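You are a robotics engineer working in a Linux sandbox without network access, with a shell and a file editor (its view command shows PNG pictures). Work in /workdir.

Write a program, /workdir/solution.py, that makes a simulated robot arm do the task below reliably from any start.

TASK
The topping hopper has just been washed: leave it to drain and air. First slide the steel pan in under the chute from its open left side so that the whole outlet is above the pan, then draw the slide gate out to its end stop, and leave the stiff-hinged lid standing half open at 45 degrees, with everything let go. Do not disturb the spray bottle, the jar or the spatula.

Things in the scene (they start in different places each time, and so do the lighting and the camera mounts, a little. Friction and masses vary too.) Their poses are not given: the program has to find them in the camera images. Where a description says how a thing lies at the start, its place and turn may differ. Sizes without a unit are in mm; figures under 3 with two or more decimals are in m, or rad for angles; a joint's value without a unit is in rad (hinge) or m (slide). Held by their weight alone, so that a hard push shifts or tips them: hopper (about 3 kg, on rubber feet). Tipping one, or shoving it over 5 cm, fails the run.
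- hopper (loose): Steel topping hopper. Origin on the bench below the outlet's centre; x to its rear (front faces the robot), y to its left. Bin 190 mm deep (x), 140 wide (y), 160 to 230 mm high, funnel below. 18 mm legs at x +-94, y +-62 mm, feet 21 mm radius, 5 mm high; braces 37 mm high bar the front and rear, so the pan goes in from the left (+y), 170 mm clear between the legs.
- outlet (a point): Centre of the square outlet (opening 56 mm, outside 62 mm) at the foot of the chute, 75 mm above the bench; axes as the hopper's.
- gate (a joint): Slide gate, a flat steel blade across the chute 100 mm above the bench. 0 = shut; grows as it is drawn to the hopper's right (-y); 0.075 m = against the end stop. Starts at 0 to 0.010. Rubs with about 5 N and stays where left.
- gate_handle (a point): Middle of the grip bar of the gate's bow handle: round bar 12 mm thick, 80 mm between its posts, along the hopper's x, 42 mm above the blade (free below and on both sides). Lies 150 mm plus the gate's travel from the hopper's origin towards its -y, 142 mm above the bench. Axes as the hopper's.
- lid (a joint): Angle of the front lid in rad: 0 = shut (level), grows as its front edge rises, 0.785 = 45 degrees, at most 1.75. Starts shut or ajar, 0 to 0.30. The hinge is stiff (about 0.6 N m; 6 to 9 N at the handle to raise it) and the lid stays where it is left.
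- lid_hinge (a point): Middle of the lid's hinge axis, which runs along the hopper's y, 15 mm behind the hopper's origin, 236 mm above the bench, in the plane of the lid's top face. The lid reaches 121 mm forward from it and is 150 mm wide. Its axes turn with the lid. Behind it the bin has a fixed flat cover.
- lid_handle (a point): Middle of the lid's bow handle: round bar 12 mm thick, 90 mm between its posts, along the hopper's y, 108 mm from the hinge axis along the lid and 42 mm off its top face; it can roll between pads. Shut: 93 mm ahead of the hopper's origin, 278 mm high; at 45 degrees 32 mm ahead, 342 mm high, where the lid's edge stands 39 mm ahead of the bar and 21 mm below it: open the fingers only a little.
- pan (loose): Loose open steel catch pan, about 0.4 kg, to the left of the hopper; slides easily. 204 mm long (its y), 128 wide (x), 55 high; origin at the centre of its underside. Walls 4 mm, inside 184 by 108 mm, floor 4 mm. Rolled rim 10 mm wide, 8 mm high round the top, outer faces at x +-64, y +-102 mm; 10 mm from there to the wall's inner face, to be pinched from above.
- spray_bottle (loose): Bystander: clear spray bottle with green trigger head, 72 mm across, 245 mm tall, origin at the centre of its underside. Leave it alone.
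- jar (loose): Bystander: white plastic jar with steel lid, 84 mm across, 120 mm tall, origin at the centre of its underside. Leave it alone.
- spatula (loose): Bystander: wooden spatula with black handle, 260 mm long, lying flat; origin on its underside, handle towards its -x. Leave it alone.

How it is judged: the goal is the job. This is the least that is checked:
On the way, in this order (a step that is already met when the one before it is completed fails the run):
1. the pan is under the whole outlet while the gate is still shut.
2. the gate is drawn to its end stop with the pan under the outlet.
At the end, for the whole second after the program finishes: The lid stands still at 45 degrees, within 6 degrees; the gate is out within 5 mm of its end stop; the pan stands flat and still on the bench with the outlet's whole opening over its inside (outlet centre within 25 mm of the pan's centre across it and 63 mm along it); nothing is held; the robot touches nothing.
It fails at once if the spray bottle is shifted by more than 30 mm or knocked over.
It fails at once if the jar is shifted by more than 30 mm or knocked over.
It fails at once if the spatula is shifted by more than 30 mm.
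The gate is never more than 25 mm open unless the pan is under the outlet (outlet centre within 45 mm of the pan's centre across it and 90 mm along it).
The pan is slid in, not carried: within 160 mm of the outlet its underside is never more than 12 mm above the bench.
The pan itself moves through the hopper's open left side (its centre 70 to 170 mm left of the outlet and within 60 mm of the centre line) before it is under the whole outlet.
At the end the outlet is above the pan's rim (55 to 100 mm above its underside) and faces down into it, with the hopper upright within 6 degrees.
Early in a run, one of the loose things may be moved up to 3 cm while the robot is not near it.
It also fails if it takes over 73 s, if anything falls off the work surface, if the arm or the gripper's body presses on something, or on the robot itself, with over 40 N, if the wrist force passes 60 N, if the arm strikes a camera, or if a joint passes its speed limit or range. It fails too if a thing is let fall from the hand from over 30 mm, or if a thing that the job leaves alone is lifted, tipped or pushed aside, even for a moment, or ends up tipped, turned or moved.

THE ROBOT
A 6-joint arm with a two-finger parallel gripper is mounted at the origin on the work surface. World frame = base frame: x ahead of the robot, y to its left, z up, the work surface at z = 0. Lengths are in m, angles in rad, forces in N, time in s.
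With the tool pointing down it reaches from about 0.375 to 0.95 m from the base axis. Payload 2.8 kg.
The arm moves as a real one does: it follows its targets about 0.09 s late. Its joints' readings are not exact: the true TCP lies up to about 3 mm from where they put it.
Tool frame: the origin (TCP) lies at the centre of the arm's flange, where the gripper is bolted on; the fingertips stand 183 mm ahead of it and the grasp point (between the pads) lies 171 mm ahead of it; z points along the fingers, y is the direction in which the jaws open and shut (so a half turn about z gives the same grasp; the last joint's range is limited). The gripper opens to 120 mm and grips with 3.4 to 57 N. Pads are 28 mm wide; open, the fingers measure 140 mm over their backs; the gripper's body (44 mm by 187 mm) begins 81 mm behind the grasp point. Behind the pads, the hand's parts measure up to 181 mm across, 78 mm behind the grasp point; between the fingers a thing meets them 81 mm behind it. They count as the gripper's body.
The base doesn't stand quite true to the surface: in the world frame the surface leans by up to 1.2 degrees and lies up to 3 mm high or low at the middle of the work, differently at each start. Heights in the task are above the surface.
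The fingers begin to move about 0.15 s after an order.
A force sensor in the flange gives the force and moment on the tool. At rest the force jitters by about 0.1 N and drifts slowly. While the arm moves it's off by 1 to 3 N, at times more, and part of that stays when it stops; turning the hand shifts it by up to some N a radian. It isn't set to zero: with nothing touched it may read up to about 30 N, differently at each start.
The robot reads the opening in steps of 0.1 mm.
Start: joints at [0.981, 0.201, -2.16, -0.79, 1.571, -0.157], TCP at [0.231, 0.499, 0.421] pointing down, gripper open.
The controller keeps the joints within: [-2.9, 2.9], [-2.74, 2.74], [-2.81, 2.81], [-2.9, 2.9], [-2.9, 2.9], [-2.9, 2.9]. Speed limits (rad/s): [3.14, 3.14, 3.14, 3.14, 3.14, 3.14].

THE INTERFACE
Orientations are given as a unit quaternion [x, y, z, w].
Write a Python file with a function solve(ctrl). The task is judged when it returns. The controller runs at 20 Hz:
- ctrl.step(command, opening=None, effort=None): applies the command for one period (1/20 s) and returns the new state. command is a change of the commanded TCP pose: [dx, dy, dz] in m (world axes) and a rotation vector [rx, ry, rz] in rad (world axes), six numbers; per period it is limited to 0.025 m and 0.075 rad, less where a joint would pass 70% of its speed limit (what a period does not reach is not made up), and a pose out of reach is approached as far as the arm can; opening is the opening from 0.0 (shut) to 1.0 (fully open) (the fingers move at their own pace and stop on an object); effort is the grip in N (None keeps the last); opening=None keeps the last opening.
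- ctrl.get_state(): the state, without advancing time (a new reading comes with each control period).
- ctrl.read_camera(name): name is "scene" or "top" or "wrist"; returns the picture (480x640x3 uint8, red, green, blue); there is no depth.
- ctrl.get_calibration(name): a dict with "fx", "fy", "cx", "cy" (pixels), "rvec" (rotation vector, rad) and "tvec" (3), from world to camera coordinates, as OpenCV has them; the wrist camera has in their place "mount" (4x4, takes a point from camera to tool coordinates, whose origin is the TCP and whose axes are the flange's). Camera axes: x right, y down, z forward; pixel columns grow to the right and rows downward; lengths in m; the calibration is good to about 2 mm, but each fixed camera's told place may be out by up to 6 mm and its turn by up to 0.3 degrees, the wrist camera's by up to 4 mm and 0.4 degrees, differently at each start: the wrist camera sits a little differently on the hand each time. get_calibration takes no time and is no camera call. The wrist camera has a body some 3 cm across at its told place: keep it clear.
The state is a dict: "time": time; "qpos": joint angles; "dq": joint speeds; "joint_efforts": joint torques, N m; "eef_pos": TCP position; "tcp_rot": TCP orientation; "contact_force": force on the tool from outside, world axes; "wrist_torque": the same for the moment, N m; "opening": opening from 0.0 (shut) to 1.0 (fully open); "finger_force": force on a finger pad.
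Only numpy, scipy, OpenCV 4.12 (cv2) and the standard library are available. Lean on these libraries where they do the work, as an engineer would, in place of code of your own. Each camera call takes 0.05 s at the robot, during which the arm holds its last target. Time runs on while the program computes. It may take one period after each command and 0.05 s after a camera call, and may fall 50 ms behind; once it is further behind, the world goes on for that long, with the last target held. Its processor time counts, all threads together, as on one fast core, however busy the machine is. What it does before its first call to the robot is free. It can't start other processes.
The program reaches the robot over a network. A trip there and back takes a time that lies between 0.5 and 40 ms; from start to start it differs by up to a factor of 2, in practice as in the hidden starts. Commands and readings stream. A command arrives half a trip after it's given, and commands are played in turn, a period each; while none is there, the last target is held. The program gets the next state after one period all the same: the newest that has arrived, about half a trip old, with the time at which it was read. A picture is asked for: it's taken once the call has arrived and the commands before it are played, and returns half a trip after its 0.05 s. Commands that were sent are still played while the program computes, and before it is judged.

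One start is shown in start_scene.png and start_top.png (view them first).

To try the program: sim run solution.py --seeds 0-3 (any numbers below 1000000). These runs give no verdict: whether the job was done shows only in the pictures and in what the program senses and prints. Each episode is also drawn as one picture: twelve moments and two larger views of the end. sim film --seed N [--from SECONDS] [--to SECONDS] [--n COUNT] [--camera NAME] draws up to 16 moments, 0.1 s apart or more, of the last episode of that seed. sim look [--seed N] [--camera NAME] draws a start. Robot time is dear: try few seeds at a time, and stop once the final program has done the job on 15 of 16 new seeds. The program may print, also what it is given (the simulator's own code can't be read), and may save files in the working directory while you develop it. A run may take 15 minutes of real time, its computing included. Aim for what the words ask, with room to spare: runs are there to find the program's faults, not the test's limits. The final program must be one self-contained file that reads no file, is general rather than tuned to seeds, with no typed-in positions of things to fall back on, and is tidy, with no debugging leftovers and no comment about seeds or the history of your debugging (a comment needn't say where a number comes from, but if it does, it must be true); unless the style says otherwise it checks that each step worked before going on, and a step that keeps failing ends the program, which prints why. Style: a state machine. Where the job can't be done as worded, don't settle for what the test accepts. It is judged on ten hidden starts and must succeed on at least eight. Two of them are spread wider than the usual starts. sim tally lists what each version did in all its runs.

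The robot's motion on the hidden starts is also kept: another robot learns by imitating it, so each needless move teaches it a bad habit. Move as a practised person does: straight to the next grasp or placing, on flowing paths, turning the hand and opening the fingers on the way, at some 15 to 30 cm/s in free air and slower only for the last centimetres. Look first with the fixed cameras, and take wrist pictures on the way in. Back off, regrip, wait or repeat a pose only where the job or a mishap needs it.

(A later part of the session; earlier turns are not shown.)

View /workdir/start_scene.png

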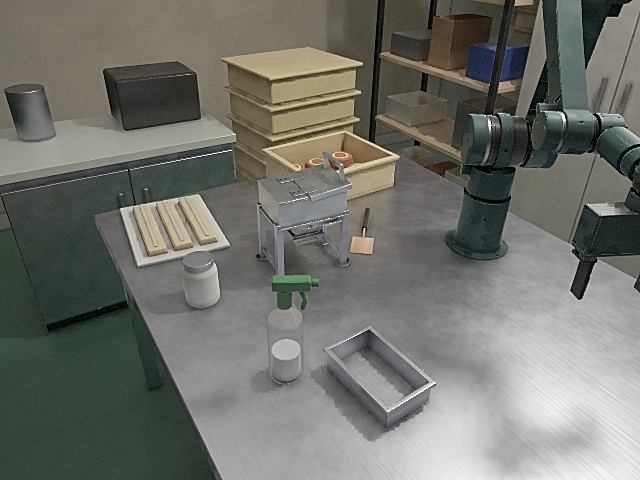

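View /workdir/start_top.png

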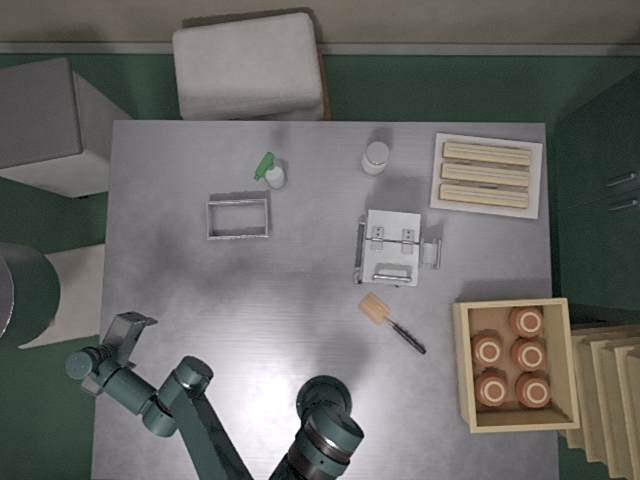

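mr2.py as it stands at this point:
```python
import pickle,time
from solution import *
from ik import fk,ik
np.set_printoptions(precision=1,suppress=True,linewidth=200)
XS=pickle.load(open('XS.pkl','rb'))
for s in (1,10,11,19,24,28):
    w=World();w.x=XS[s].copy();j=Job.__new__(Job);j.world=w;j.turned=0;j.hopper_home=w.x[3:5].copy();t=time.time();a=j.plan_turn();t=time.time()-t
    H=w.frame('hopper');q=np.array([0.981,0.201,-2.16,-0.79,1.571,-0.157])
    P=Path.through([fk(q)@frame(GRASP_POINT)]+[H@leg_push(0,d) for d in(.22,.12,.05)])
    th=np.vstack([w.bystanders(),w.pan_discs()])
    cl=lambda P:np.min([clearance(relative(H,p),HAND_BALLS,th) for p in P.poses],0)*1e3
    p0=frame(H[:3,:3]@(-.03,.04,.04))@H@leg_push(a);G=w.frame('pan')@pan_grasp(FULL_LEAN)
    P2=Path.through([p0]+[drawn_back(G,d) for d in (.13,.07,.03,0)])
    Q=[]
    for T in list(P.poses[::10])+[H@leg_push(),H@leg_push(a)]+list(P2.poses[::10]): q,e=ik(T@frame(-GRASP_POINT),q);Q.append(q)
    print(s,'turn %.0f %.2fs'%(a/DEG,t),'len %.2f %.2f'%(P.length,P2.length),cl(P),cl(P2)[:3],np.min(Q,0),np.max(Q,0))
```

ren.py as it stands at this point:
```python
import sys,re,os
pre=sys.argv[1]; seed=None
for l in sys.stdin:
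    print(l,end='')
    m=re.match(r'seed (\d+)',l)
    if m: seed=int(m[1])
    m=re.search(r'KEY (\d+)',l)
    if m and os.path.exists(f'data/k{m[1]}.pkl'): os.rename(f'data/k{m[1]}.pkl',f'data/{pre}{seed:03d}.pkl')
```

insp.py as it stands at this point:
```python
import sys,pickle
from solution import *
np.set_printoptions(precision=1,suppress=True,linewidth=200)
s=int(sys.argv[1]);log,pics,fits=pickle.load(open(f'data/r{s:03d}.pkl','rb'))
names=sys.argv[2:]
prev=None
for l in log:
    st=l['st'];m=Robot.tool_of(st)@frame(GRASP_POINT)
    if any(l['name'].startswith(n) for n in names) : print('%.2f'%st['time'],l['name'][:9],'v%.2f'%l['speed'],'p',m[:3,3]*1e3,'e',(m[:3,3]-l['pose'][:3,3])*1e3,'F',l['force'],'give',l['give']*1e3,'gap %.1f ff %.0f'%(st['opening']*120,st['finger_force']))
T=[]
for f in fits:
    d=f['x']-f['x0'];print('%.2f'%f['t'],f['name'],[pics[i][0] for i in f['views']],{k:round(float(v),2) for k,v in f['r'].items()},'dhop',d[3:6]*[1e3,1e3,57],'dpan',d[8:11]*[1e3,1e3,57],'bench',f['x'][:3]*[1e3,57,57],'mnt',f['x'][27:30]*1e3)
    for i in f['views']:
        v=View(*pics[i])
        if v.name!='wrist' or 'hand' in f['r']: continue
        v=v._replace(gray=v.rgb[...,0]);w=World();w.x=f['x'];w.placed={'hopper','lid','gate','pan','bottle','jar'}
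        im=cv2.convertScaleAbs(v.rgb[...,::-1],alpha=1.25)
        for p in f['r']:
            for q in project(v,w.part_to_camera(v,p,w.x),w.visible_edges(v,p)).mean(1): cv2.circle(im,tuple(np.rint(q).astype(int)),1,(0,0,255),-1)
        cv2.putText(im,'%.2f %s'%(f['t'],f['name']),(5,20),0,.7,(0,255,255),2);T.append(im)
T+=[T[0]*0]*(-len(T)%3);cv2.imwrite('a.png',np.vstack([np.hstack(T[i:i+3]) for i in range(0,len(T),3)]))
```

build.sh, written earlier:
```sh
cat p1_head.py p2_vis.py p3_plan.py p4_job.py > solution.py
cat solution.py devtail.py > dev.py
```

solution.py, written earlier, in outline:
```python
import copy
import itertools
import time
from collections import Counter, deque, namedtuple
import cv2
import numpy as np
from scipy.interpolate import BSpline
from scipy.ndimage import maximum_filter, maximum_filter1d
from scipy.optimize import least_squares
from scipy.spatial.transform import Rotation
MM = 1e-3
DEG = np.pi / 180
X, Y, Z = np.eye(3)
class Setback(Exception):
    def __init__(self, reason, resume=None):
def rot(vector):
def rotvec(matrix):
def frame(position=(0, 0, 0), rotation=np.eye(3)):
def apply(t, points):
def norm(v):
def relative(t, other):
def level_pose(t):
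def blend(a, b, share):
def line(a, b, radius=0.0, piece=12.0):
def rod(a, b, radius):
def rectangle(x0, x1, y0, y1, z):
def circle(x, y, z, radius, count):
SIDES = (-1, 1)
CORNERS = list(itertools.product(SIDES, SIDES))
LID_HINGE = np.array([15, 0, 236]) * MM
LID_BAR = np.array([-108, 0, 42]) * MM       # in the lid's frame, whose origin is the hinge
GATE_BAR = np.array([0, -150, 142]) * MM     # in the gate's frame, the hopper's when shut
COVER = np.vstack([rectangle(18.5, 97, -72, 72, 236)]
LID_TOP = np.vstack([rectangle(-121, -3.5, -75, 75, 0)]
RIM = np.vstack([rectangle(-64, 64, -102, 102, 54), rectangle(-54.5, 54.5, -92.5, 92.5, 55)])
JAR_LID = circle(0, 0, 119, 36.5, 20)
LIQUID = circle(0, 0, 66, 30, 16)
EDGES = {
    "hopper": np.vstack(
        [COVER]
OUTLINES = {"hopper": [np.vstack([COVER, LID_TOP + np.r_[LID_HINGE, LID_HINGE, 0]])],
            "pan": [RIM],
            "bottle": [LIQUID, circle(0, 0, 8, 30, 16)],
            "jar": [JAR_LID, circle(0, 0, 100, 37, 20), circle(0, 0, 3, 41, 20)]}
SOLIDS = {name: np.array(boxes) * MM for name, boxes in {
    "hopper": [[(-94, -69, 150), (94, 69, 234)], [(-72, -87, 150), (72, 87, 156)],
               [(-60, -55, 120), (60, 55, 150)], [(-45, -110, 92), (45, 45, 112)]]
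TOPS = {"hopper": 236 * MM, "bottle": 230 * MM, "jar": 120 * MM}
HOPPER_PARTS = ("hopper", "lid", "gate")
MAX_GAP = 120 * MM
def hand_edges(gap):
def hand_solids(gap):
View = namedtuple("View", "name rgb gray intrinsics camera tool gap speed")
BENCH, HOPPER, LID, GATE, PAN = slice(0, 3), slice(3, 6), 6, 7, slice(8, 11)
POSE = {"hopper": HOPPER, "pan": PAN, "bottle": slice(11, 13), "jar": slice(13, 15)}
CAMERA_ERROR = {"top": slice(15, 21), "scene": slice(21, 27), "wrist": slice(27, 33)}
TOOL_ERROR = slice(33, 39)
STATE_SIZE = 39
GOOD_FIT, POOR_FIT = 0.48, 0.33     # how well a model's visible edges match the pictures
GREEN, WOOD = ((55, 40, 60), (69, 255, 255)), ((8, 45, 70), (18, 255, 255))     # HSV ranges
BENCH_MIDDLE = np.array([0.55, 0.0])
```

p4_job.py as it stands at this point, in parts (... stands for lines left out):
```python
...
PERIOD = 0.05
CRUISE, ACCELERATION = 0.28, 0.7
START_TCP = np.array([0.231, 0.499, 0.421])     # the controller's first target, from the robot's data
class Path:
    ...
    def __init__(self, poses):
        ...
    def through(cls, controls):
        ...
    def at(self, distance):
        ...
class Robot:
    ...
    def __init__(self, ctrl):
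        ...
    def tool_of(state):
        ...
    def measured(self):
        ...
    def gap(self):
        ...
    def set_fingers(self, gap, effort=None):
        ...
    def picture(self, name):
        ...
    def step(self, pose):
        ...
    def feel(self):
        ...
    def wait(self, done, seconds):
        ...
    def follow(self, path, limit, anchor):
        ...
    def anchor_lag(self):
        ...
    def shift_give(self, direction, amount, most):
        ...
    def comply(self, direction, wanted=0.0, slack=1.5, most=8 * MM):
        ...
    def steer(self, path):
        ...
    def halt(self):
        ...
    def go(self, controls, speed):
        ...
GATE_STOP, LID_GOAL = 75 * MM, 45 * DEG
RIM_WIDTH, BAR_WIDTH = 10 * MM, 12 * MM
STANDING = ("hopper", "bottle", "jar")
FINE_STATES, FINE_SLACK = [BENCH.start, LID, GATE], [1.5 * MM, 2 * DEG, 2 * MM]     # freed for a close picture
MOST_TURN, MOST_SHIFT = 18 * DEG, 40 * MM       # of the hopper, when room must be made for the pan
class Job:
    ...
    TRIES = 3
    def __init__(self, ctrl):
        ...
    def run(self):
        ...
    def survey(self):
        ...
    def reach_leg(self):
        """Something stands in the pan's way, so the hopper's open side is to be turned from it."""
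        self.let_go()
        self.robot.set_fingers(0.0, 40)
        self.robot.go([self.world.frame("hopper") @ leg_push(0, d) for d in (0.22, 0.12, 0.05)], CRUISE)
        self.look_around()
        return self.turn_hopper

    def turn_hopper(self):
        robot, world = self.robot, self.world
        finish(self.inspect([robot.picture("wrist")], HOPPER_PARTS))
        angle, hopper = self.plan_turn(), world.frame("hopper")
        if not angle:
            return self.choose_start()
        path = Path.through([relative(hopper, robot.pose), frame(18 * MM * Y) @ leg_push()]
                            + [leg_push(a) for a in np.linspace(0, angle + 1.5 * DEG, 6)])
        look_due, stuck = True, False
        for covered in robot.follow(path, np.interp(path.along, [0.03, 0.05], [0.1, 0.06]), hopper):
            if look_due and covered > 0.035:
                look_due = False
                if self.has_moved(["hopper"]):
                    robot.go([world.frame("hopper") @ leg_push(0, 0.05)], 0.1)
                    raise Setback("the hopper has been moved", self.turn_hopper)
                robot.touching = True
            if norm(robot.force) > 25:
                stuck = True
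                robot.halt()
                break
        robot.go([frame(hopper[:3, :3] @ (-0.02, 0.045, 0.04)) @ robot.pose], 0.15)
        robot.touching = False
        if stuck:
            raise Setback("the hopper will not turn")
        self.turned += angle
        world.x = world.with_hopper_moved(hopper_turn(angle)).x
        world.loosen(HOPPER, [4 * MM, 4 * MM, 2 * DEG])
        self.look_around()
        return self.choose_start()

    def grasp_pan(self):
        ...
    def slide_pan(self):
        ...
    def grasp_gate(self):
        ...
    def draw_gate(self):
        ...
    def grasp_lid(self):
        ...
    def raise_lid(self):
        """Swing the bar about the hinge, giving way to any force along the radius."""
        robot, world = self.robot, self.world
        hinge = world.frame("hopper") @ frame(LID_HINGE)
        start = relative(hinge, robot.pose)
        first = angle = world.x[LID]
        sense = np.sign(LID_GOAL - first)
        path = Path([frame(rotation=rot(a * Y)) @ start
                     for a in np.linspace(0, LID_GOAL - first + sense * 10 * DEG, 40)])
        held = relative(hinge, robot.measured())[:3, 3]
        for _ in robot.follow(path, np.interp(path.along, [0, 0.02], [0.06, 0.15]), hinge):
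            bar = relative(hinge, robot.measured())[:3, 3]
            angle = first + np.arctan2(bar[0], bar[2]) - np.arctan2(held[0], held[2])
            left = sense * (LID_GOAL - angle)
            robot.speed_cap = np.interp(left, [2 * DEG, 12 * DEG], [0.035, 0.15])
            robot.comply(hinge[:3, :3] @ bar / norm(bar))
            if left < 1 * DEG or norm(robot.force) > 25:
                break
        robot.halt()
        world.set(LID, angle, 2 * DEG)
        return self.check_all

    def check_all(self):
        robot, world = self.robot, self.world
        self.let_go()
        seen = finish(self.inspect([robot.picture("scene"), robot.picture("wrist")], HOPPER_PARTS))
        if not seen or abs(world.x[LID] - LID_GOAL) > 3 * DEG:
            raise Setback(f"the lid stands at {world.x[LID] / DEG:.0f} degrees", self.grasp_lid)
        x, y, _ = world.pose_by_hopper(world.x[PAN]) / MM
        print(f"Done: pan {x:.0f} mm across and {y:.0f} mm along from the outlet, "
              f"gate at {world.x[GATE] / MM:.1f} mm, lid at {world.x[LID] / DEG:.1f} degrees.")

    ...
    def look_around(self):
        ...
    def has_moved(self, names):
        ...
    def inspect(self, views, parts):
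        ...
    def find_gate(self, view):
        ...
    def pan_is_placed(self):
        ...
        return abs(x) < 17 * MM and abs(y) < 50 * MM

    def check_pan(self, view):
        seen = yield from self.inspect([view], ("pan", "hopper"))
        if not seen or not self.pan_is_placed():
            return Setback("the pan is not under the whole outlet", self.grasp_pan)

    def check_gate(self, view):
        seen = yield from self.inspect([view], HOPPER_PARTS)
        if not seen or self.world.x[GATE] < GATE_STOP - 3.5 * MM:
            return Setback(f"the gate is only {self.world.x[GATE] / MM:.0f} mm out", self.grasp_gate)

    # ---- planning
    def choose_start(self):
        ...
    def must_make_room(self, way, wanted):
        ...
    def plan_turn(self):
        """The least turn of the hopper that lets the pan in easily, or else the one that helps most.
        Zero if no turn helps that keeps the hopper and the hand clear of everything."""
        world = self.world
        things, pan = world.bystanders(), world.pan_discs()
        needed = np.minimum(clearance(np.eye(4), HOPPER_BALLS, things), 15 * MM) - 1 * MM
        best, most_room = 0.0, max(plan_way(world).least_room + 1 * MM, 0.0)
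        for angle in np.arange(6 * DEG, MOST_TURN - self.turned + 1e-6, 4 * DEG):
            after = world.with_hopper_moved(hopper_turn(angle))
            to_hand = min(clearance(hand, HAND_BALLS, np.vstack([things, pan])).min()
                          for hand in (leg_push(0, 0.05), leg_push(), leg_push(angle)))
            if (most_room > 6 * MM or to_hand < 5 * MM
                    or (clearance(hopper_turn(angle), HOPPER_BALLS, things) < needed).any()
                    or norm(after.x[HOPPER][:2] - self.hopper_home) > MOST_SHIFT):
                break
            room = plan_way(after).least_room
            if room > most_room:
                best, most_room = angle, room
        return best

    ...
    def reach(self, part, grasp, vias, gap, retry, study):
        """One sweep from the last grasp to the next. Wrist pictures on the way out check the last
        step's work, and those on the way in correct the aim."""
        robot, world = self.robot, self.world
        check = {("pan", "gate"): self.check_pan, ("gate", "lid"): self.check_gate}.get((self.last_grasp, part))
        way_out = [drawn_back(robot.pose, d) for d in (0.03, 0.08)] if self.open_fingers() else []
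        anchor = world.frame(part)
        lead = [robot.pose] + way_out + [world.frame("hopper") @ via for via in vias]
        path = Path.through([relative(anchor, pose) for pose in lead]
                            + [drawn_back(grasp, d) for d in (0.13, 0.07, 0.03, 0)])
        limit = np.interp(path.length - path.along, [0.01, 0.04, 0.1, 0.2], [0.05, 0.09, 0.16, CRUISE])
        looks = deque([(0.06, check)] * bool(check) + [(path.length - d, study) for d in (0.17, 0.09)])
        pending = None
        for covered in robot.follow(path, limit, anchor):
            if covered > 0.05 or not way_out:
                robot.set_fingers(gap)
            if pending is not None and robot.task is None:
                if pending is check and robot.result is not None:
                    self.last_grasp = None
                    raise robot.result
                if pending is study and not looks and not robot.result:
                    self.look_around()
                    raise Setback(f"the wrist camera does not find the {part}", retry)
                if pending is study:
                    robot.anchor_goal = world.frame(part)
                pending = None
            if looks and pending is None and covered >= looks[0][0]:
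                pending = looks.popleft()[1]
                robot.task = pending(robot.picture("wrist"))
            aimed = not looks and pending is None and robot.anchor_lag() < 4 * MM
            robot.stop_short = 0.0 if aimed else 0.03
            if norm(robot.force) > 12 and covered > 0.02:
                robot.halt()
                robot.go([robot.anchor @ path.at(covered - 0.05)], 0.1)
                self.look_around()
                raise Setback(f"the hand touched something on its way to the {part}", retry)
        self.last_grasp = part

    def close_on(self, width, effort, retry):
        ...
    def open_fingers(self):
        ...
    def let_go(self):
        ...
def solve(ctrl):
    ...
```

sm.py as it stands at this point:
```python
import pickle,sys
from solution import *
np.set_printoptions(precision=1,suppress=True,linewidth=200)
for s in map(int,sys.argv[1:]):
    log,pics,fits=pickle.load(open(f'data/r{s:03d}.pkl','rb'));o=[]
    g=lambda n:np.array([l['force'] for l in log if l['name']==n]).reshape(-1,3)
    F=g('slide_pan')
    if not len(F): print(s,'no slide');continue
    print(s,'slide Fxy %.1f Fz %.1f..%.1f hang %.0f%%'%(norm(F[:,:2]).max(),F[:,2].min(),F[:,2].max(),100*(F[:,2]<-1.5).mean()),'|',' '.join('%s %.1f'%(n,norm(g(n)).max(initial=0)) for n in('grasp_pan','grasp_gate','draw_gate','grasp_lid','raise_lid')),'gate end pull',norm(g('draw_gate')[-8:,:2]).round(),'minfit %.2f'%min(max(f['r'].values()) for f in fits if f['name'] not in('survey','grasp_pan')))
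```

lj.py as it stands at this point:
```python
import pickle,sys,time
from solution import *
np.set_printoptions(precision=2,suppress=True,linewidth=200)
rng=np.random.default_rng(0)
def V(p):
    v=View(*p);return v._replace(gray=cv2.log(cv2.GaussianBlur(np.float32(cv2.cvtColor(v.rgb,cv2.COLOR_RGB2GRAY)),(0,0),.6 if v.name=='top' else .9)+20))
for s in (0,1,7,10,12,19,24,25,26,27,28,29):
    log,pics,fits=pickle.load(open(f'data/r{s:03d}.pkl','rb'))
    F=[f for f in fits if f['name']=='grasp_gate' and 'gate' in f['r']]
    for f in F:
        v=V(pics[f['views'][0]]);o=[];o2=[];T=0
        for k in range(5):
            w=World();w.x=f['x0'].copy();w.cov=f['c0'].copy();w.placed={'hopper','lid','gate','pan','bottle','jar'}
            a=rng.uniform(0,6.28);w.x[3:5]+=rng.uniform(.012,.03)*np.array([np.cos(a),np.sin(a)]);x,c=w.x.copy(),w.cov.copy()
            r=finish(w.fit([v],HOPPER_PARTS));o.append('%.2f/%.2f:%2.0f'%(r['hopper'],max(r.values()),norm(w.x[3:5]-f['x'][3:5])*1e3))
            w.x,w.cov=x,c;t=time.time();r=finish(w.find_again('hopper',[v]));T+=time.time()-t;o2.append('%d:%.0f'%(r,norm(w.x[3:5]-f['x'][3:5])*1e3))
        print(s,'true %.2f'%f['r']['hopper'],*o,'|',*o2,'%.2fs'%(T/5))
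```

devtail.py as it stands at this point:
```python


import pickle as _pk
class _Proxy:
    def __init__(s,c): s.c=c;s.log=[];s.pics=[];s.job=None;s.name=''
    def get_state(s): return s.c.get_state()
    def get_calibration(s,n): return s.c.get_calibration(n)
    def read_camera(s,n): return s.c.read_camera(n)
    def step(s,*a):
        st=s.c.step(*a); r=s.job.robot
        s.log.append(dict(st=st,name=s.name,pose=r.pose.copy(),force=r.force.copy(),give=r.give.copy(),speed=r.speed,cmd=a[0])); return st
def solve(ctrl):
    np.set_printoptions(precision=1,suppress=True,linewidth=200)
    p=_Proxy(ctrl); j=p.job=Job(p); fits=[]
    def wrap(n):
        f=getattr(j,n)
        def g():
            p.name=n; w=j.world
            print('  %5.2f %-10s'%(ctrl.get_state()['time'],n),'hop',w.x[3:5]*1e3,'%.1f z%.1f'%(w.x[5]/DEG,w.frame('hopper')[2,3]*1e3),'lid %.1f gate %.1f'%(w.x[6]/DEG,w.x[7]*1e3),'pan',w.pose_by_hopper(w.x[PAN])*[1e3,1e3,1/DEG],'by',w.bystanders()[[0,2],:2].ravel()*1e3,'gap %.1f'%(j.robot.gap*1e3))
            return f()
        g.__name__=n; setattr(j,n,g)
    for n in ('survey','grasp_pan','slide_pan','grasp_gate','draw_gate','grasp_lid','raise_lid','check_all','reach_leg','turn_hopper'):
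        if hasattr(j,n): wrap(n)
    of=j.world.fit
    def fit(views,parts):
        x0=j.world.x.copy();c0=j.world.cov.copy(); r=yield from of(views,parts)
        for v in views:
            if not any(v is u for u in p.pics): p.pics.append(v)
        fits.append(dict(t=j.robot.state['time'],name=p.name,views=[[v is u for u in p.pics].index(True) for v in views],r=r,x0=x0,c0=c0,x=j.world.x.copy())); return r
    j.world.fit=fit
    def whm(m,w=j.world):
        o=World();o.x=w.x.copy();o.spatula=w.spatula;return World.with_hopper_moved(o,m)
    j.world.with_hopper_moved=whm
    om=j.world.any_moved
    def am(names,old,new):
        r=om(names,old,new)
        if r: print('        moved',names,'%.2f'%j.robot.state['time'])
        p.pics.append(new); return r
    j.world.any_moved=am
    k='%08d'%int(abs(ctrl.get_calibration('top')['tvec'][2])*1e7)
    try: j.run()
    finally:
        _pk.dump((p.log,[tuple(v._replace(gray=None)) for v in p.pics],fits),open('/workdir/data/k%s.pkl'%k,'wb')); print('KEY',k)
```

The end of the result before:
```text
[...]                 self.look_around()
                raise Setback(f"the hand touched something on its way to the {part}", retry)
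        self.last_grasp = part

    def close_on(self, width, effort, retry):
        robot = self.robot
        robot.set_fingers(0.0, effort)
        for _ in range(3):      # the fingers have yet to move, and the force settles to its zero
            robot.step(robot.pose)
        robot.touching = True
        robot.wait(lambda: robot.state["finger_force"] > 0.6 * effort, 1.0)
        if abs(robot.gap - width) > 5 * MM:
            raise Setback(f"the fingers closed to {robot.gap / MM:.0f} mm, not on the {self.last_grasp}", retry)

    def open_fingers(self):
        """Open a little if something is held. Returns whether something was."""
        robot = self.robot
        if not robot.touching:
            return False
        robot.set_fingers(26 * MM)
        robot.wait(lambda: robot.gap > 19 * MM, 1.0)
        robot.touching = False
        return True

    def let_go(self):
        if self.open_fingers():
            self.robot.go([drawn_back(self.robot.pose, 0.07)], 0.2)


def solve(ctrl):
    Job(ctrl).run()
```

```bash
cd /workdir && python3 - <<'E'
def rep(a,b):
    global p
    assert p.count(a)==1,a
    p=p.replace(a,b)
p=open('p4_job.py').read()
rep("things, pan = world.bystanders(), world.pan_discs()","things = np.vstack([world.bystanders(), world.pan_discs()])")
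rep("HAND_BALLS, np.vstack([things, pan])).min()","HAND_BALLS, things).min()")
open('p4_job.py','w').write(p)
E
sh build.sh; OPENBLAS_NUM_THREADS=1 python3 mr2.py | cut -c1-20; cat > lj3.py <<'E'
import pickle,sys,time
from solution import *
def V(p):
    v=View(*p);return v._replace(gray=cv2.log(cv2.GaussianBlur(np.float32(cv2.cvtColor(v.rgb,cv2.COLOR_RGB2GRAY)),(0,0),.6 if v.name=='top' else .9)+20))
for s in (0,1,7,10,12,19,24,25,26,27,28,29):
    log,pics,fits=pickle.load(open(f'data/r{s:03d}.pkl','rb'))
    f=[f for f in fits if f['name']=='grasp_pan' and len(f['views'])==3][0];vs=[V(pics[i]) for i in f['views']];o=[]
    for d in (-25,-15,-8,8,15,25):
        w=World();w.x=f['x0'].copy();w.cov=f['c0'].copy();w.placed={'hopper','lid','gate','pan','bottle','jar'}
        w.x[8:10]+=w.frame('pan')[:2,1]*d*MM;r=finish(w.fit(vs,['pan']));o.append('%.2f:%2.0f'%(r['pan'],norm(w.x[8:10]-f['x'][8:10])*1e3))
    print(s,'%.2f'%f['r']['pan'],*o)
E
OPENBLAS_NUM_THREADS=1 python3 lj3.py
```

```text
1 turn 10 0.56s len 
10 turn 10 0.52s len
11 turn 0 0.85s len 
19 turn 6 0.28s len 
24 turn 10 0.33s len
28 turn 14 0.48s len
0 0.53 0.51: 6 0.52: 4 0.53: 0 0.53: 1 0.52: 7 0.51: 8
1 0.56 0.48:11 0.55: 1 0.56: 0 0.56: 1 0.54: 7 0.53: 9
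7 0.56 0.53:14 0.54: 8 0.56: 4 0.56: 0 0.53: 8 0.51:10
10 0.57 0.55: 4 0.57: 1 0.57: 0 0.57: 0 0.54: 3 0.53: 6
12 0.58 0.55: 9 0.58: 1 0.58: 1 0.58: 0 0.56: 8 0.55: 7
19 0.55 0.45:12 0.55: 1 0.55: 0 0.53: 6 0.52: 7 0.51:11
24 0.54 0.53: 1 0.54: 1 0.54: 0 0.54: 0 0.51: 9 0.49:15
25 0.57 0.52:13 0.57: 1 0.57: 0 0.57: 0 0.54: 8 0.54: 4
26 0.56 0.50: 8 0.56: 1 0.56: 0 0.56: 0 0.54: 7 0.53:10
27 0.53 0.50: 9 0.53: 1 0.53: 1 0.53: 0 0.50: 4 0.49: 6
28 0.59 0.59: 1 0.58: 1 0.58: 0 0.57: 5 0.57: 8 0.57: 8
29 0.56 0.49:13 0.55: 3 0.56: 0 0.56: 1 0.52: 2 0.52: 4
```

```bash
cd /workdir && python3 - <<'E'
p=open('dev.py').read()
p=p.replace("            return f()\n","""            if n not in hit:
                hit.add(n)
                if n=='slide_pan': w.x[3]+=.022
                if n=='raise_lid': w.x[6]+=7*DEG
            return f()
""").replace("fits=[]\n","""fits=[];hit=set();fg=j.find_gate
    def find_gate(v):
        if 'fg' not in hit: hit.add('fg');j.world.x[3:5]+=(.008,-.02)
        return fg(v)
    j.find_gate=find_gate
""")
open('fault.py','w').write(p)
E
sim run fault.py --seeds 2 2>&1 | python3 ren.py f; cp data/f002.pkl data/r802.pkl;  OPENBLAS_NUM_THREADS=1 python3 sm.py 802
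```

```text
seed 2: ran (22.03 s, 0.88 s of it while the program computed)
  peaks (forces smoothed over 0.04 s; joint_speed as a share of its limit): {'wrist_N': 24.95, 'joint_speed': 0.49}
  printed:
       0.00 survey     hop [0. 0.] 0.0 z0.0 lid 8.6 gate 5.0 pan [0. 0. 0.] by [0. 0. 0. 0.] gap 120.0
       0.50 grasp_pan  hop [581.1 -26. ] 6.4 z-1.5 lid 5.7 gate 6.1 pan [-24.4 371.1 -24. ] by [182.8 169.7 210.5 -79. ] gap 120.0
       3.74 slide_pan  hop [582.1 -27.9] 6.4 z1.9 lid 5.8 gate 6.0 pan [-12.5 396.6 -24.4] by [182.5 169.6 210.4 -78.7] gap 10.8
    6.2 s, slide_pan: the pan ran into something
       6.20 slide_pan  hop [584.7 -33.5] 4.2 z2.1 lid 5.7 gate 5.8 pan [ 12.7 178.2  -0. ] by [174.1 182.2 210.9 -65. ] gap 10.8
       7.91 grasp_gate hop [584.7 -33.5] 4.2 z2.1 lid 5.7 gate 5.8 pan [ 1.1 25.3 -2.3] by [174.1 182.2 210.9 -65. ] gap 10.8
      13.09 draw_gate  hop [583.6 -34.8] 3.0 z0.7 lid 4.8 gate 5.8 pan [ 0.5 29.8 -1.2] by [171.4 187.4 213.3 -59. ] gap 11.4
      14.39 grasp_lid  hop [583.6 -34.8] 3.0 z0.7 lid 4.8 gate 71.3 pan [ 0.5 29.8 -1.2] by [171.4 187.4 213.3 -59. ] gap 11.4
      18.18 raise_lid  hop [581.8 -31.3] 3.3 z-1.3 lid 5.1 gate 76.8 pan [ 2.2 26.3 -1.4] by [174.  182.9 214.6 -63.6] gap 11.3
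      19.57 check_all  hop [581.8 -31.3] 3.3 z-1.3 lid 44.4 gate 76.8 pan [ 2.2 26.3 -1.4] by [174.  182.9 214.6 -63.6] gap 11.3
    Done: pan 2 mm across and 28 mm along from the outlet, gate at 77.2 mm, lid at 42.6 degrees.
    KEY 13332083
seed 2 drawn, picture: /workdir/pics/film_47_2.png
1 run
802 slide Fxy 15.8 Fz -4.3..12.6 hang 27% | grasp_pan 4.6 grasp_gate 7.4 draw_gate 13.9 grasp_lid 11.8 raise_lid 14.2 gate end pull [ 7.  7.  6.  6.  6.  8.  9. 11.] minfit 0.34
```

```bash
cd /workdir && cat > lj4.py <<'E'
import pickle,sys,time
from solution import *
np.set_printoptions(precision=1,suppress=True,linewidth=200)
def V(p):
    v=View(*p);return v._replace(gray=cv2.log(cv2.GaussianBlur(np.float32(cv2.cvtColor(v.rgb,cv2.COLOR_RGB2GRAY)),(0,0),.6 if v.name=='top' else .9)+20))
for s in (802,0,1,7,10,12,19,24,25,26,27,28,29):
    log,pics,fits=pickle.load(open(f'data/r{s:03d}.pkl','rb'))
    f=fits[-1];vs=[V(pics[i]) for i in f['views']];o=[]
    for a in (33,37,41,45,49,53,57):
        w=World();w.x=f['x0'].copy();w.cov=f['c0'].copy();w.placed={'hopper','lid','gate','pan','bottle','jar'}
        w.set(LID,a*DEG,float(sys.argv[1])*DEG);r=finish(w.fit(vs,HOPPER_PARTS));o.append('%.1f(%.2f)'%(w.x[LID]/DEG,r['lid']))
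    print(s,'%.1f->%.1f'%(f['x0'][LID]/DEG,f['x'][LID]/DEG),*o)
E
export OPENBLAS_NUM_THREADS=1; python3 lj4.py 2.8; python3 lj4.py 6; python3 insp.py 802 raise | grep -v dhop | cut -c1-170 | awk 'NR%2==1'
```

```text
802 44.4->42.6 35.6(0.45) 38.9(0.48) 42.6(0.47) 42.7(0.47) 42.8(0.46) 45.3(0.43) 57.8(0.37)
0 44.3->46.0 37.3(0.42) 43.4(0.46) 45.8(0.49) 46.1(0.47) 46.1(0.48) 46.2(0.48) 48.5(0.45)
1 44.1->45.3 36.8(0.54) 36.9(0.54) 45.3(0.55) 45.3(0.57) 45.5(0.57) 45.5(0.58) 50.6(0.52)
7 44.2->44.6 44.3(0.60) 42.3(0.55) 44.6(0.60) 44.6(0.60) 46.9(0.58) 47.1(0.57) 49.5(0.53)
10 44.4->45.4 37.3(0.51) 37.6(0.51) 41.5(0.52) 45.4(0.57) 45.8(0.57) 46.1(0.56) 47.9(0.54)
12 44.3->45.1 39.3(0.49) 40.7(0.48) 44.1(0.55) 45.3(0.56) 45.4(0.55) 45.6(0.58) 50.6(0.48)
19 44.2->45.3 44.4(0.56) 45.4(0.57) 45.0(0.60) 45.3(0.59) 45.5(0.58) 45.6(0.58) 46.9(0.57)
24 44.3->46.4 36.2(0.42) 41.0(0.45) 41.1(0.45) 46.5(0.47) 46.6(0.45) 46.9(0.45) 50.6(0.42)
25 44.3->44.8 41.8(0.59) 41.9(0.59) 42.0(0.58) 44.9(0.60) 46.5(0.62) 46.6(0.63) 48.4(0.58)
26 44.4->45.9 40.1(0.54) 40.3(0.54) 45.7(0.56) 45.9(0.56) 45.9(0.56) 46.1(0.56) 48.0(0.55)
27 44.4->44.6 39.5(0.52) 42.3(0.55) 44.6(0.60) 44.6(0.60) 44.8(0.61) 44.9(0.61) 47.2(0.58)
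28 44.0->44.6 42.1(0.59) 42.2(0.59) 44.6(0.65) 44.7(0.65) 46.5(0.65) 46.7(0.64) 46.8(0.64)
29 44.1->44.7 39.7(0.49) 44.4(0.54) 44.5(0.55) 45.3(0.53) 45.2(0.54) 46.3(0.51) 49.2(0.50)
802 44.4->42.6 38.8(0.48) 38.9(0.48) 42.7(0.46) 42.6(0.47) 42.6(0.47) 42.7(0.46) 47.8(0.40)
0 44.3->46.0 45.7(0.47) 46.0(0.47) 46.0(0.49) 46.1(0.47) 46.0(0.48) 46.0(0.48) 48.1(0.46)
1 44.1->45.3 36.9(0.54) 45.3(0.57) 45.9(0.55) 45.3(0.57) 46.1(0.56) 45.4(0.58) 47.5(0.57)
7 44.2->44.6 44.6(0.60) 42.4(0.55) 44.7(0.60) 44.6(0.60) 46.8(0.58) 47.0(0.58) 49.4(0.53)
10 44.4->45.4 43.7(0.52) 41.5(0.52) 43.9(0.52) 45.4(0.56) 45.7(0.57) 45.8(0.56) 45.8(0.56)
12 44.3->45.1 40.3(0.47) 45.2(0.56) 45.2(0.56) 45.3(0.56) 45.2(0.55) 45.3(0.58) 45.3(0.58)
19 44.2->45.3 46.3(0.58) 46.3(0.59) 45.3(0.59) 45.3(0.59) 45.4(0.58) 45.4(0.58) 45.7(0.56)
24 44.3->46.4 41.0(0.43) 41.1(0.44) 41.2(0.45) 41.2(0.44) 46.6(0.46) 46.7(0.45) 46.9(0.44)
25 44.3->44.8 44.9(0.61) 42.0(0.58) 42.0(0.58) 46.5(0.63) 46.4(0.62) 46.5(0.63) 48.1(0.59)
26 44.4->45.9 40.4(0.54) 40.4(0.54) 45.9(0.56) 46.0(0.56) 45.9(0.56) 46.0(0.56) 47.8(0.56)
27 44.4->44.6 42.2(0.54) 42.4(0.54) 44.7(0.60) 44.7(0.60) 44.7(0.61) 44.6(0.61) 44.8(0.61)
28 44.0->44.6 44.7(0.65) 42.9(0.59) 44.7(0.65) 44.7(0.65) 46.3(0.65) 46.5(0.65) 46.4(0.65)
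29 44.1->44.7 46.7(0.48) 45.6(0.51) 44.6(0.55) 45.2(0.53) 45.1(0.54) 44.5(0.54) 48.9(0.50)
18.23 raise_lid v0.03 p [491.5 -39.  285.8] e [-0.2  0.4  0.1] F [ 1.6 -0.1 -0.8] give [ 0.  0. -0.] gap 11.3 ff 35
18.32 raise_lid v0.08 p [491.5 -38.9 285.7] e [-1.5  0.3 -2.1] F [ 3.5  0.2 -0.5] give [ 0.3  0.  -0.1] gap 11.3 ff 35
18.43 raise_lid v0.12 p [491.4 -39.  285.1] e [-3.9  0.2 -6.6] F [-6.7  1.   9.3] give [-0.1 -0.   0. ] gap 11.3 ff 35
18.52 raise_lid v0.15 p [492.  -38.9 286.5] e [ -5.9   0.2 -11.2] F [-1.  -1.5 -4.2] give [-0.5 -0.   0.2] gap 11.3 ff 35
18.62 raise_lid v0.15 p [496.2 -38.7 294.5] e [-6.   0.2 -9.1] F [ 0.4 -0.9 -7.8] give [-0.1 -0.   0. ] gap 11.3 ff 35
18.73 raise_lid v0.15 p [500.8 -38.5 301.7] e [-6.4  0.2 -7.2] F [  5.4  -3.1 -10.7] give [ 0.7  0.  -0.5] gap 11.3 ff 35
18.82 raise_lid v0.15 p [505.1 -38.3 306.6] e [-7.5  0.  -7.3] F [-8.2  1.  -2.1] give [ 0.6  0.  -0.4] gap 11.3 ff 35
18.93 raise_lid v0.15 p [510.5 -38.1 312.3] e [-6.6  0.1 -7.2] F [-8.5 -0.6 -1.3] give [-0.1 -0.   0.2] gap 11.3 ff 35
19.02 raise_lid v0.15 p [515.2 -37.9 317.7] e [-6.8  0.1 -7.1] F [-9.9  0.5 -0. ] give [-0.7 -0.   0.7] gap 11.3 ff 35
19.12 raise_lid v0.14 p [520.3 -37.6 322.9] e [-6.8  0.1 -7. ] F [-10.1  -0.8  -0.4] give [-1.3 -0.1  1.4] gap 11.3 ff 35
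19.23 raise_lid v0.10 p [525.8 -37.3 327.5] e [-5.9  0.1 -6.6] F [-9.2  0.4 -0.3] give [-1.8 -0.1  2. ] gap 11.3 ff 35
19.32 raise_lid v0.06 p [530.2 -37.1 330.8] e [-4.7  0.2 -6.2] F [-7.9 -0.9  0.3] give [-2.2 -0.1  2.6] gap 11.3 ff 35
19.43 raise_lid v0.04 p [533.  -36.9 332.7] e [-4.   0.3 -6.1] F [-6.6  0.3 -1.7] give [-2.4 -0.2  2.8] gap 11.3 ff 35
19.52 raise_lid v0.04 p [534.7 -36.8 333.8] e [-3.8  0.3 -5.9] F [-5.6 -0.1 -2.5] give [-2.4 -0.2  2.8] gap 11.3 ff 35
```

```bash
cd /workdir && cat > lj5.py <<'E'
import pickle,sys,time
from solution import *
np.set_printoptions(precision=1,suppress=True,linewidth=200)
def V(p):
    v=View(*p);return v._replace(gray=cv2.log(cv2.GaussianBlur(np.float32(cv2.cvtColor(v.rgb,cv2.COLOR_RGB2GRAY)),(0,0),.6 if v.name=='top' else .9)+20))
T=[]
for s in (802,0,1,7,10,12,19,24,25,26,27,28,29):
    log,pics,fits=pickle.load(open(f'data/r{s:03d}.pkl','rb'))
    f=fits[-1];vs=[V(pics[i]) for i in f['views']];o=[]
    fx=[g for g in fits if g['name']=='grasp_pan'][-1];fl=[g for g in fits if g['name']=='grasp_lid'][-1]
    P=[(Robot.tool_of(l['st'])@frame(GRASP_POINT)) for l in log if l['name']=='raise_lid']+[(Robot.tool_of(l['st'])@frame(GRASP_POINT)) for l in log if l['name']=='check_all'][:2]
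    d=2*np.arcsin(norm(P[-1][:3,3]-P[0][:3,3])/2/.1159)/DEG
    for a in (35,40,45,50,55):
        w=World();w.x=f['x0'].copy();w.cov=f['c0'].copy();w.placed={'hopper','lid','gate','pan','bottle','jar'}
        w.set(LID,a*DEG,5*DEG);r=finish(w.fit(vs[:1],HOPPER_PARTS));o.append('%.1f(%.2f)'%(w.x[LID]/DEG,r['lid']))
        if a==45:
            v=vs[0];c=project(v,w.camera(v),apply(w.frame('hopper'),np.array([-.03,0,.26]))).astype(int);k=5
            im=cv2.resize(cv2.getRectSubPix(v.rgb[...,::-1].copy(),(90,80),tuple(map(float,c))),None,fx=k,fy=k,interpolation=cv2.INTER_CUBIC)
            for q in project(v,w.part_to_camera(v,'lid',w.x),w.visible_edges(v,'lid')).mean(1): cv2.circle(im,tuple(np.rint((q-c+(45,40))*k).astype(int)),1,(0,0,255),-1)
            cv2.putText(im,'%d %.1f'%(s,w.x[LID]/DEG),(5,20),0,.7,(0,255,255),2);T.append(im)
    print(s,'start: survey %.1f fixed %.1f wrist %.1f swing %.1f => %.1f / %.1f'%(fits[3]['x'][LID]/DEG,fx['x'][LID]/DEG,fl['x'][LID]/DEG,d,fx['x'][LID]/DEG+d,fl['x'][LID]/DEG+d),'scene:',*o)
cv2.imwrite('a.png',np.vstack([np.hstack(T[i:i+4]) for i in (0,4,8)]))
E
OPENBLAS_NUM_THREADS=1 python3 lj5.py
```

View /workdir/a.png

```text
802 start: survey 5.7 fixed 5.8 wrist 5.1 swing 32.9 => 38.7 / 38.0 scene: 37.2(0.55) 37.8(0.55) 38.6(0.54) 38.7(0.55) 39.3(0.54)
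0 start: survey 10.2 fixed 10.0 wrist 11.1 swing 34.1 => 44.1 / 45.2 scene: 44.5(0.53) 45.2(0.53) 45.6(0.53) 45.9(0.53) 46.7(0.53)
1 start: survey 10.5 fixed 9.9 wrist 9.9 swing 34.8 => 44.7 / 44.7 scene: 44.5(0.61) 44.7(0.61) 44.8(0.61) 45.1(0.62) 45.4(0.61)
7 start: survey 13.1 fixed 13.2 wrist 13.9 swing 30.8 => 44.1 / 44.8 scene: 45.9(0.54) 44.4(0.54) 46.3(0.55) 46.5(0.54) 46.6(0.54)
10 start: survey 8.9 fixed 8.5 wrist 7.4 swing 37.6 => 46.1 / 45.0 scene: 44.0(0.56) 44.1(0.56) 44.7(0.56) 44.6(0.56) 45.0(0.56)
12 start: survey 15.6 fixed 16.1 wrist 16.1 swing 28.9 => 45.0 / 45.0 scene: 43.5(0.62) 44.0(0.64) 44.3(0.64) 44.4(0.63) 44.6(0.64)
19 start: survey 6.0 fixed 6.0 wrist 5.7 swing 39.1 => 45.1 / 44.9 scene: 44.5(0.68) 44.7(0.69) 44.9(0.69) 45.0(0.69) 45.1(0.69)
24 start: survey 10.4 fixed 11.2 wrist 14.6 swing 30.4 => 41.6 / 45.0 scene: 43.4(0.56) 43.6(0.56) 43.7(0.56) 43.9(0.57) 44.1(0.56)
25 start: survey 2.0 fixed 1.8 wrist 2.4 swing 42.5 => 44.3 / 45.0 scene: 43.8(0.68) 44.0(0.67) 44.5(0.68) 44.5(0.68) 45.2(0.68)
26 start: survey 2.5 fixed 2.1 wrist 1.6 swing 43.5 => 45.6 / 45.1 scene: 43.4(0.60) 43.9(0.59) 44.3(0.60) 45.0(0.59) 45.3(0.60)
27 start: survey 3.7 fixed 3.6 wrist 5.4 swing 39.7 => 43.3 / 45.1 scene: 42.2(0.58) 43.0(0.58) 43.4(0.58) 43.8(0.58) 44.3(0.58)
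28 start: survey 9.6 fixed 9.7 wrist 9.4 swing 35.1 => 44.8 / 44.6 scene: 44.5(0.72) 44.4(0.72) 45.0(0.73) 45.0(0.71) 45.3(0.72)
29 start: survey 2.6 fixed 2.9 wrist 0.7 swing 44.0 => 46.9 / 44.6 scene: 44.4(0.58) 44.6(0.58) 44.9(0.58) 49.0(0.54) 49.3(0.55)
```

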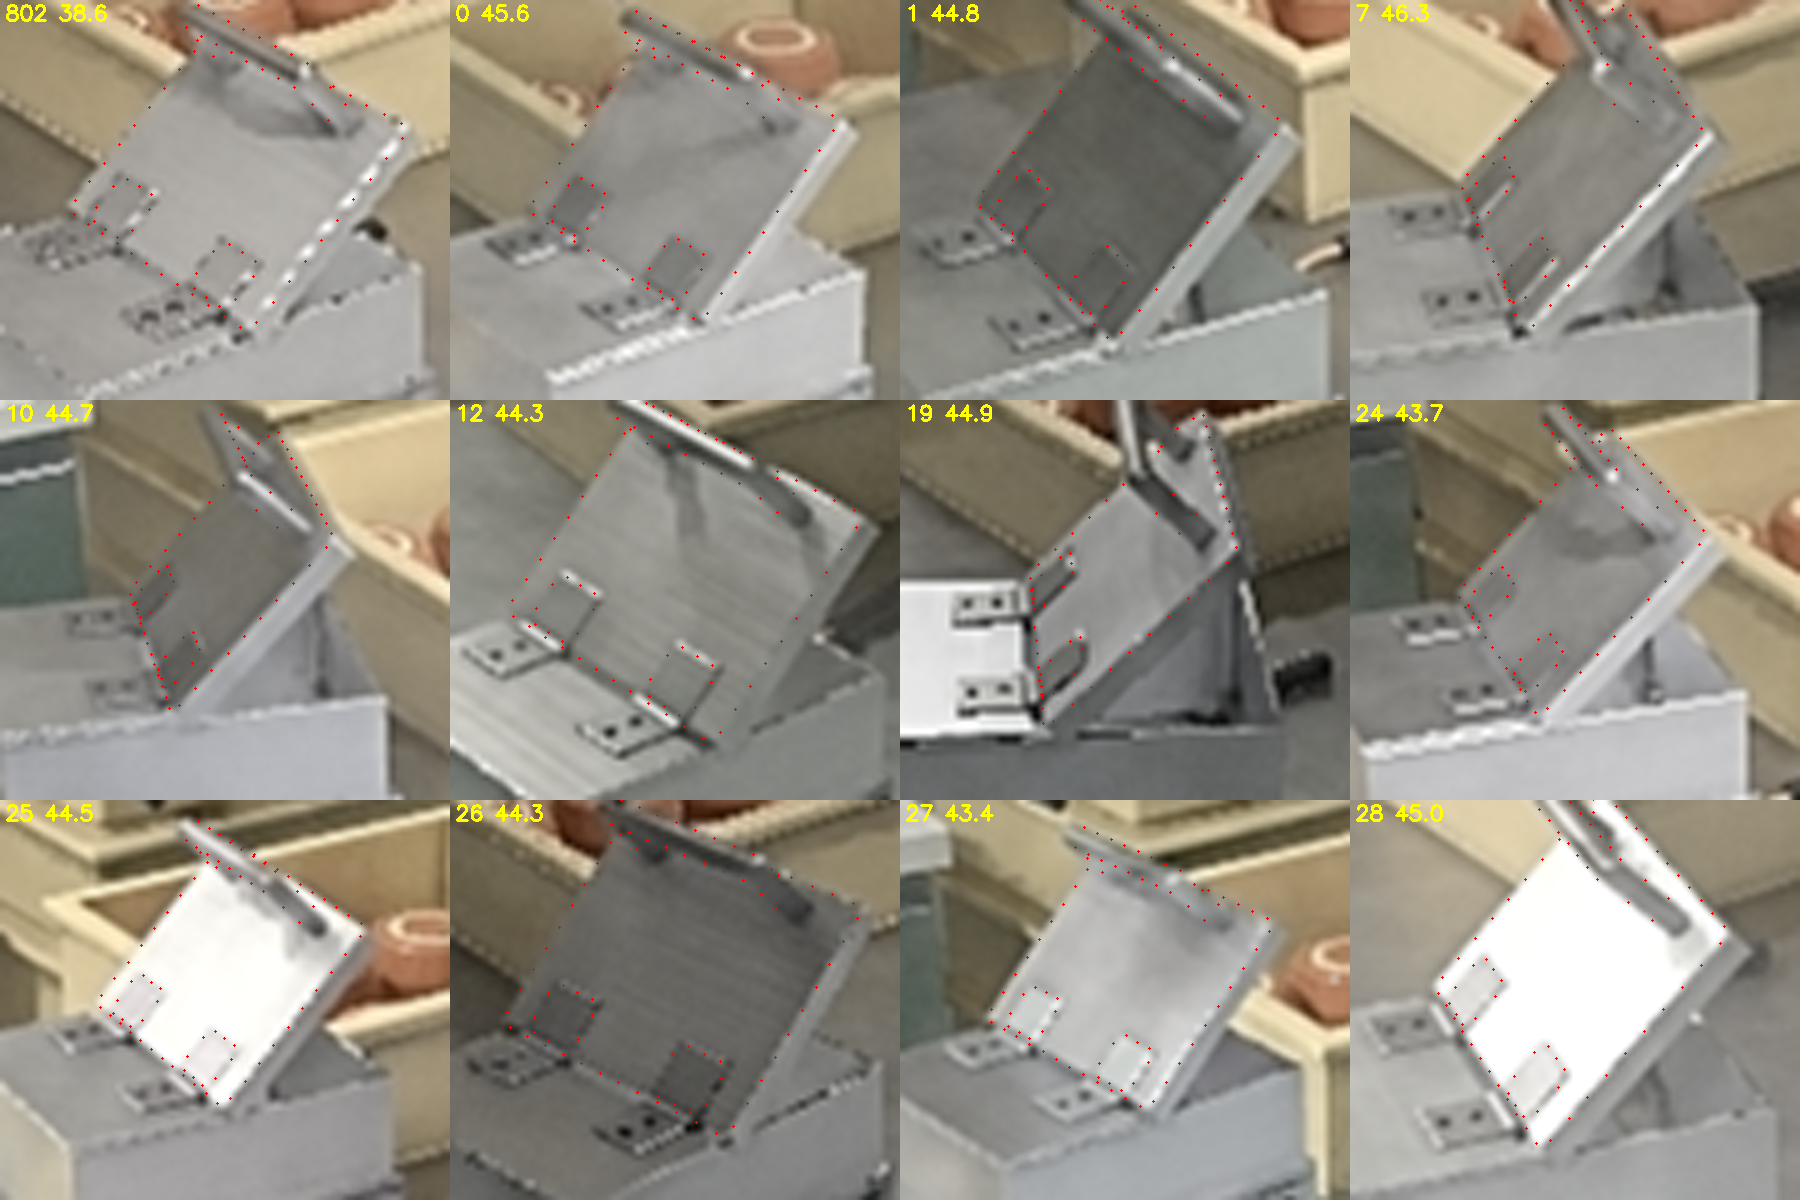

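```bash
cd /workdir && python3 - <<'E'
def rep(a,b):
    global p
    assert p.count(a)==1,a
    p=p.replace(a,b)
p=open('p4_job.py').read()
rep("world.set(LID, angle, 2 * DEG)","world.set(LID, angle, 5 * DEG)")
rep('''    def check_all(self):
''','''    def check_lid(self):
        """Let go, and measure the lid with the scene camera, which sees it from the side."""
''')
rep("return self.check_all","return self.check_lid")
rep('[robot.picture("scene"), robot.picture("wrist")], HOPPER_PARTS','[robot.picture("scene")], HOPPER_PARTS')
rep("LID_GOAL) > 3 * DEG","LID_GOAL) > 3.5 * DEG")
rep('''    def turn_hopper(self):
''','''    def turn_hopper(self):
        """Push the leg round with the shut fingertips, then see how the hopper stands."""
''')
p=p.replace("check_pan","verify_pan").replace("check_gate","verify_gate")
open('p4_job.py','w').write(p)
E
sed -i "s/check_all/check_lid/" devtail.py; sh build.sh; python3 - <<'E'
p=open('/workdir/dev.py').read()
p=p.replace("            return f()\n","""            if n not in hit:
                hit.add(n)
                if n=='slide_pan':
                    globals()['PAN_REST']=.062; r=f(); globals()['PAN_REST']=.022; return r
                if n=='draw_gate':
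                    globals()['GATE_STOP']=.061; r=f(); globals()['GATE_STOP']=.075; w.x[7]=.074; return r
                if n=='raise_lid': w.x[6]-=7*DEG
            return f()
""").replace("fits=[]\n","fits=[];hit=set()\n")
open('/workdir/fault.py','w').write(p)
E
sim run fault.py --seeds 3 2>&1 | python3 ren.py f; cp data/f003.pkl data/r803.pkl;  OPENBLAS_NUM_THREADS=1 python3 sm.py 803
```

```text
seed 3: ran (22.45 s, 0.85 s of it while the program computed)
  peaks (forces smoothed over 0.04 s; joint_speed as a share of its limit): {'wrist_N': 9.19, 'joint_speed': 0.42}
  printed:
       0.00 survey     hop [0. 0.] 0.0 z0.0 lid 8.6 gate 5.0 pan [0. 0. 0.] by [0. 0. 0. 0.] gap 120.0
       0.68 grasp_pan  hop [599.8 -68.1] -4.7 z0.5 lid 12.3 gate 1.5 pan [-271.   366.9   -8.8] by [142.8 257.8 189.9  73.8] gap 120.0
       3.50 slide_pan  hop [604.  -66.4] -4.6 z0.5 lid 12.4 gate 1.0 pan [-269.2  367.9   -9.6] by [143.2 257.8 189.9  73.8] gap 10.8
            moved ('hopper', 'bottle', 'jar') 5.17
       5.51 slide_pan  hop [584.2 -65.5] -4.6 z0.3 lid 12.5 gate 0.8 pan [-248.6  368.6   -9.6] by [162.9 258.5 209.4  73.9] gap 10.8
       7.32 grasp_gate hop [584.2 -65.5] -4.6 z0.3 lid 12.5 gate 0.8 pan [ 1.  25.1 -2.3] by [162.9 258.5 209.4  73.9] gap 10.8
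      12.46 draw_gate  hop [578.5 -62.5] -5.1 z-0.5 lid 12.7 gate 0.1 pan [ 8.7 22.  -1.9] by [166.3 257.9 214.4  73.7] gap 11.4
      14.06 grasp_lid  hop [578.5 -62.5] -5.1 z-0.5 lid 12.7 gate 74.0 pan [ 8.7 22.  -1.9] by [166.3 257.9 214.4  73.7] gap 11.4
    14.9 s, grasp_lid: the gate is only 70 mm out
      14.88 grasp_gate hop [578.7 -61.3] -5.2 z-0.6 lid 12.7 gate 70.0 pan [ 8.6 20.8 -1.8] by [165.7 257.  214.2  72.9] gap 25.9
      16.80 draw_gate  hop [577.7 -60.2] -4.8 z-0.7 lid 13.1 gate 68.7 pan [ 9.8 19.7 -2.2] by [168.6 254.8 215.8  70.3] gap 11.4
      17.20 grasp_lid  hop [577.7 -60.2] -4.8 z-0.7 lid 13.1 gate 69.3 pan [ 9.8 19.7 -2.2] by [168.6 254.8 215.8  70.3] gap 11.4
    18.0 s, grasp_lid: the gate is only 69 mm out
      18.01 grasp_gate hop [578.  -60.2] -5.0 z-0.9 lid 13.1 gate 69.0 pan [ 9.6 19.8 -2. ] by [167.7 255.3 215.4  70.9] gap 25.9
      19.88 draw_gate  hop [577.8 -60.5] -4.8 z-1.4 lid 13.1 gate 68.9 pan [ 9.8 20.1 -2.2] by [168.5 255.2 215.7  70.8] gap 11.4
      20.32 grasp_lid  hop [577.8 -60.5] -4.8 z-1.4 lid 13.1 gate 69.7 pan [ 9.8 20.1 -2.2] by [168.5 255.2 215.7  70.8] gap 11.4
    21.1 s, grasp_lid: the gate is only 71 mm out
    Stopped, the job is not done: the gate is only 71 mm out
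    KEY 13385986
seed 3 drawn, picture: /workdir/pics/film_48_3.png
1 run
803 slide Fxy 5.0 Fz -3.0..9.9 hang 24% | grasp_pan 3.6 grasp_gate 6.6 draw_gate 9.5 grasp_lid 8.4 raise_lid 0.0 gate end pull [3. 3. 3. 4. 3. 3. 6. 7.] minfit 0.25
```

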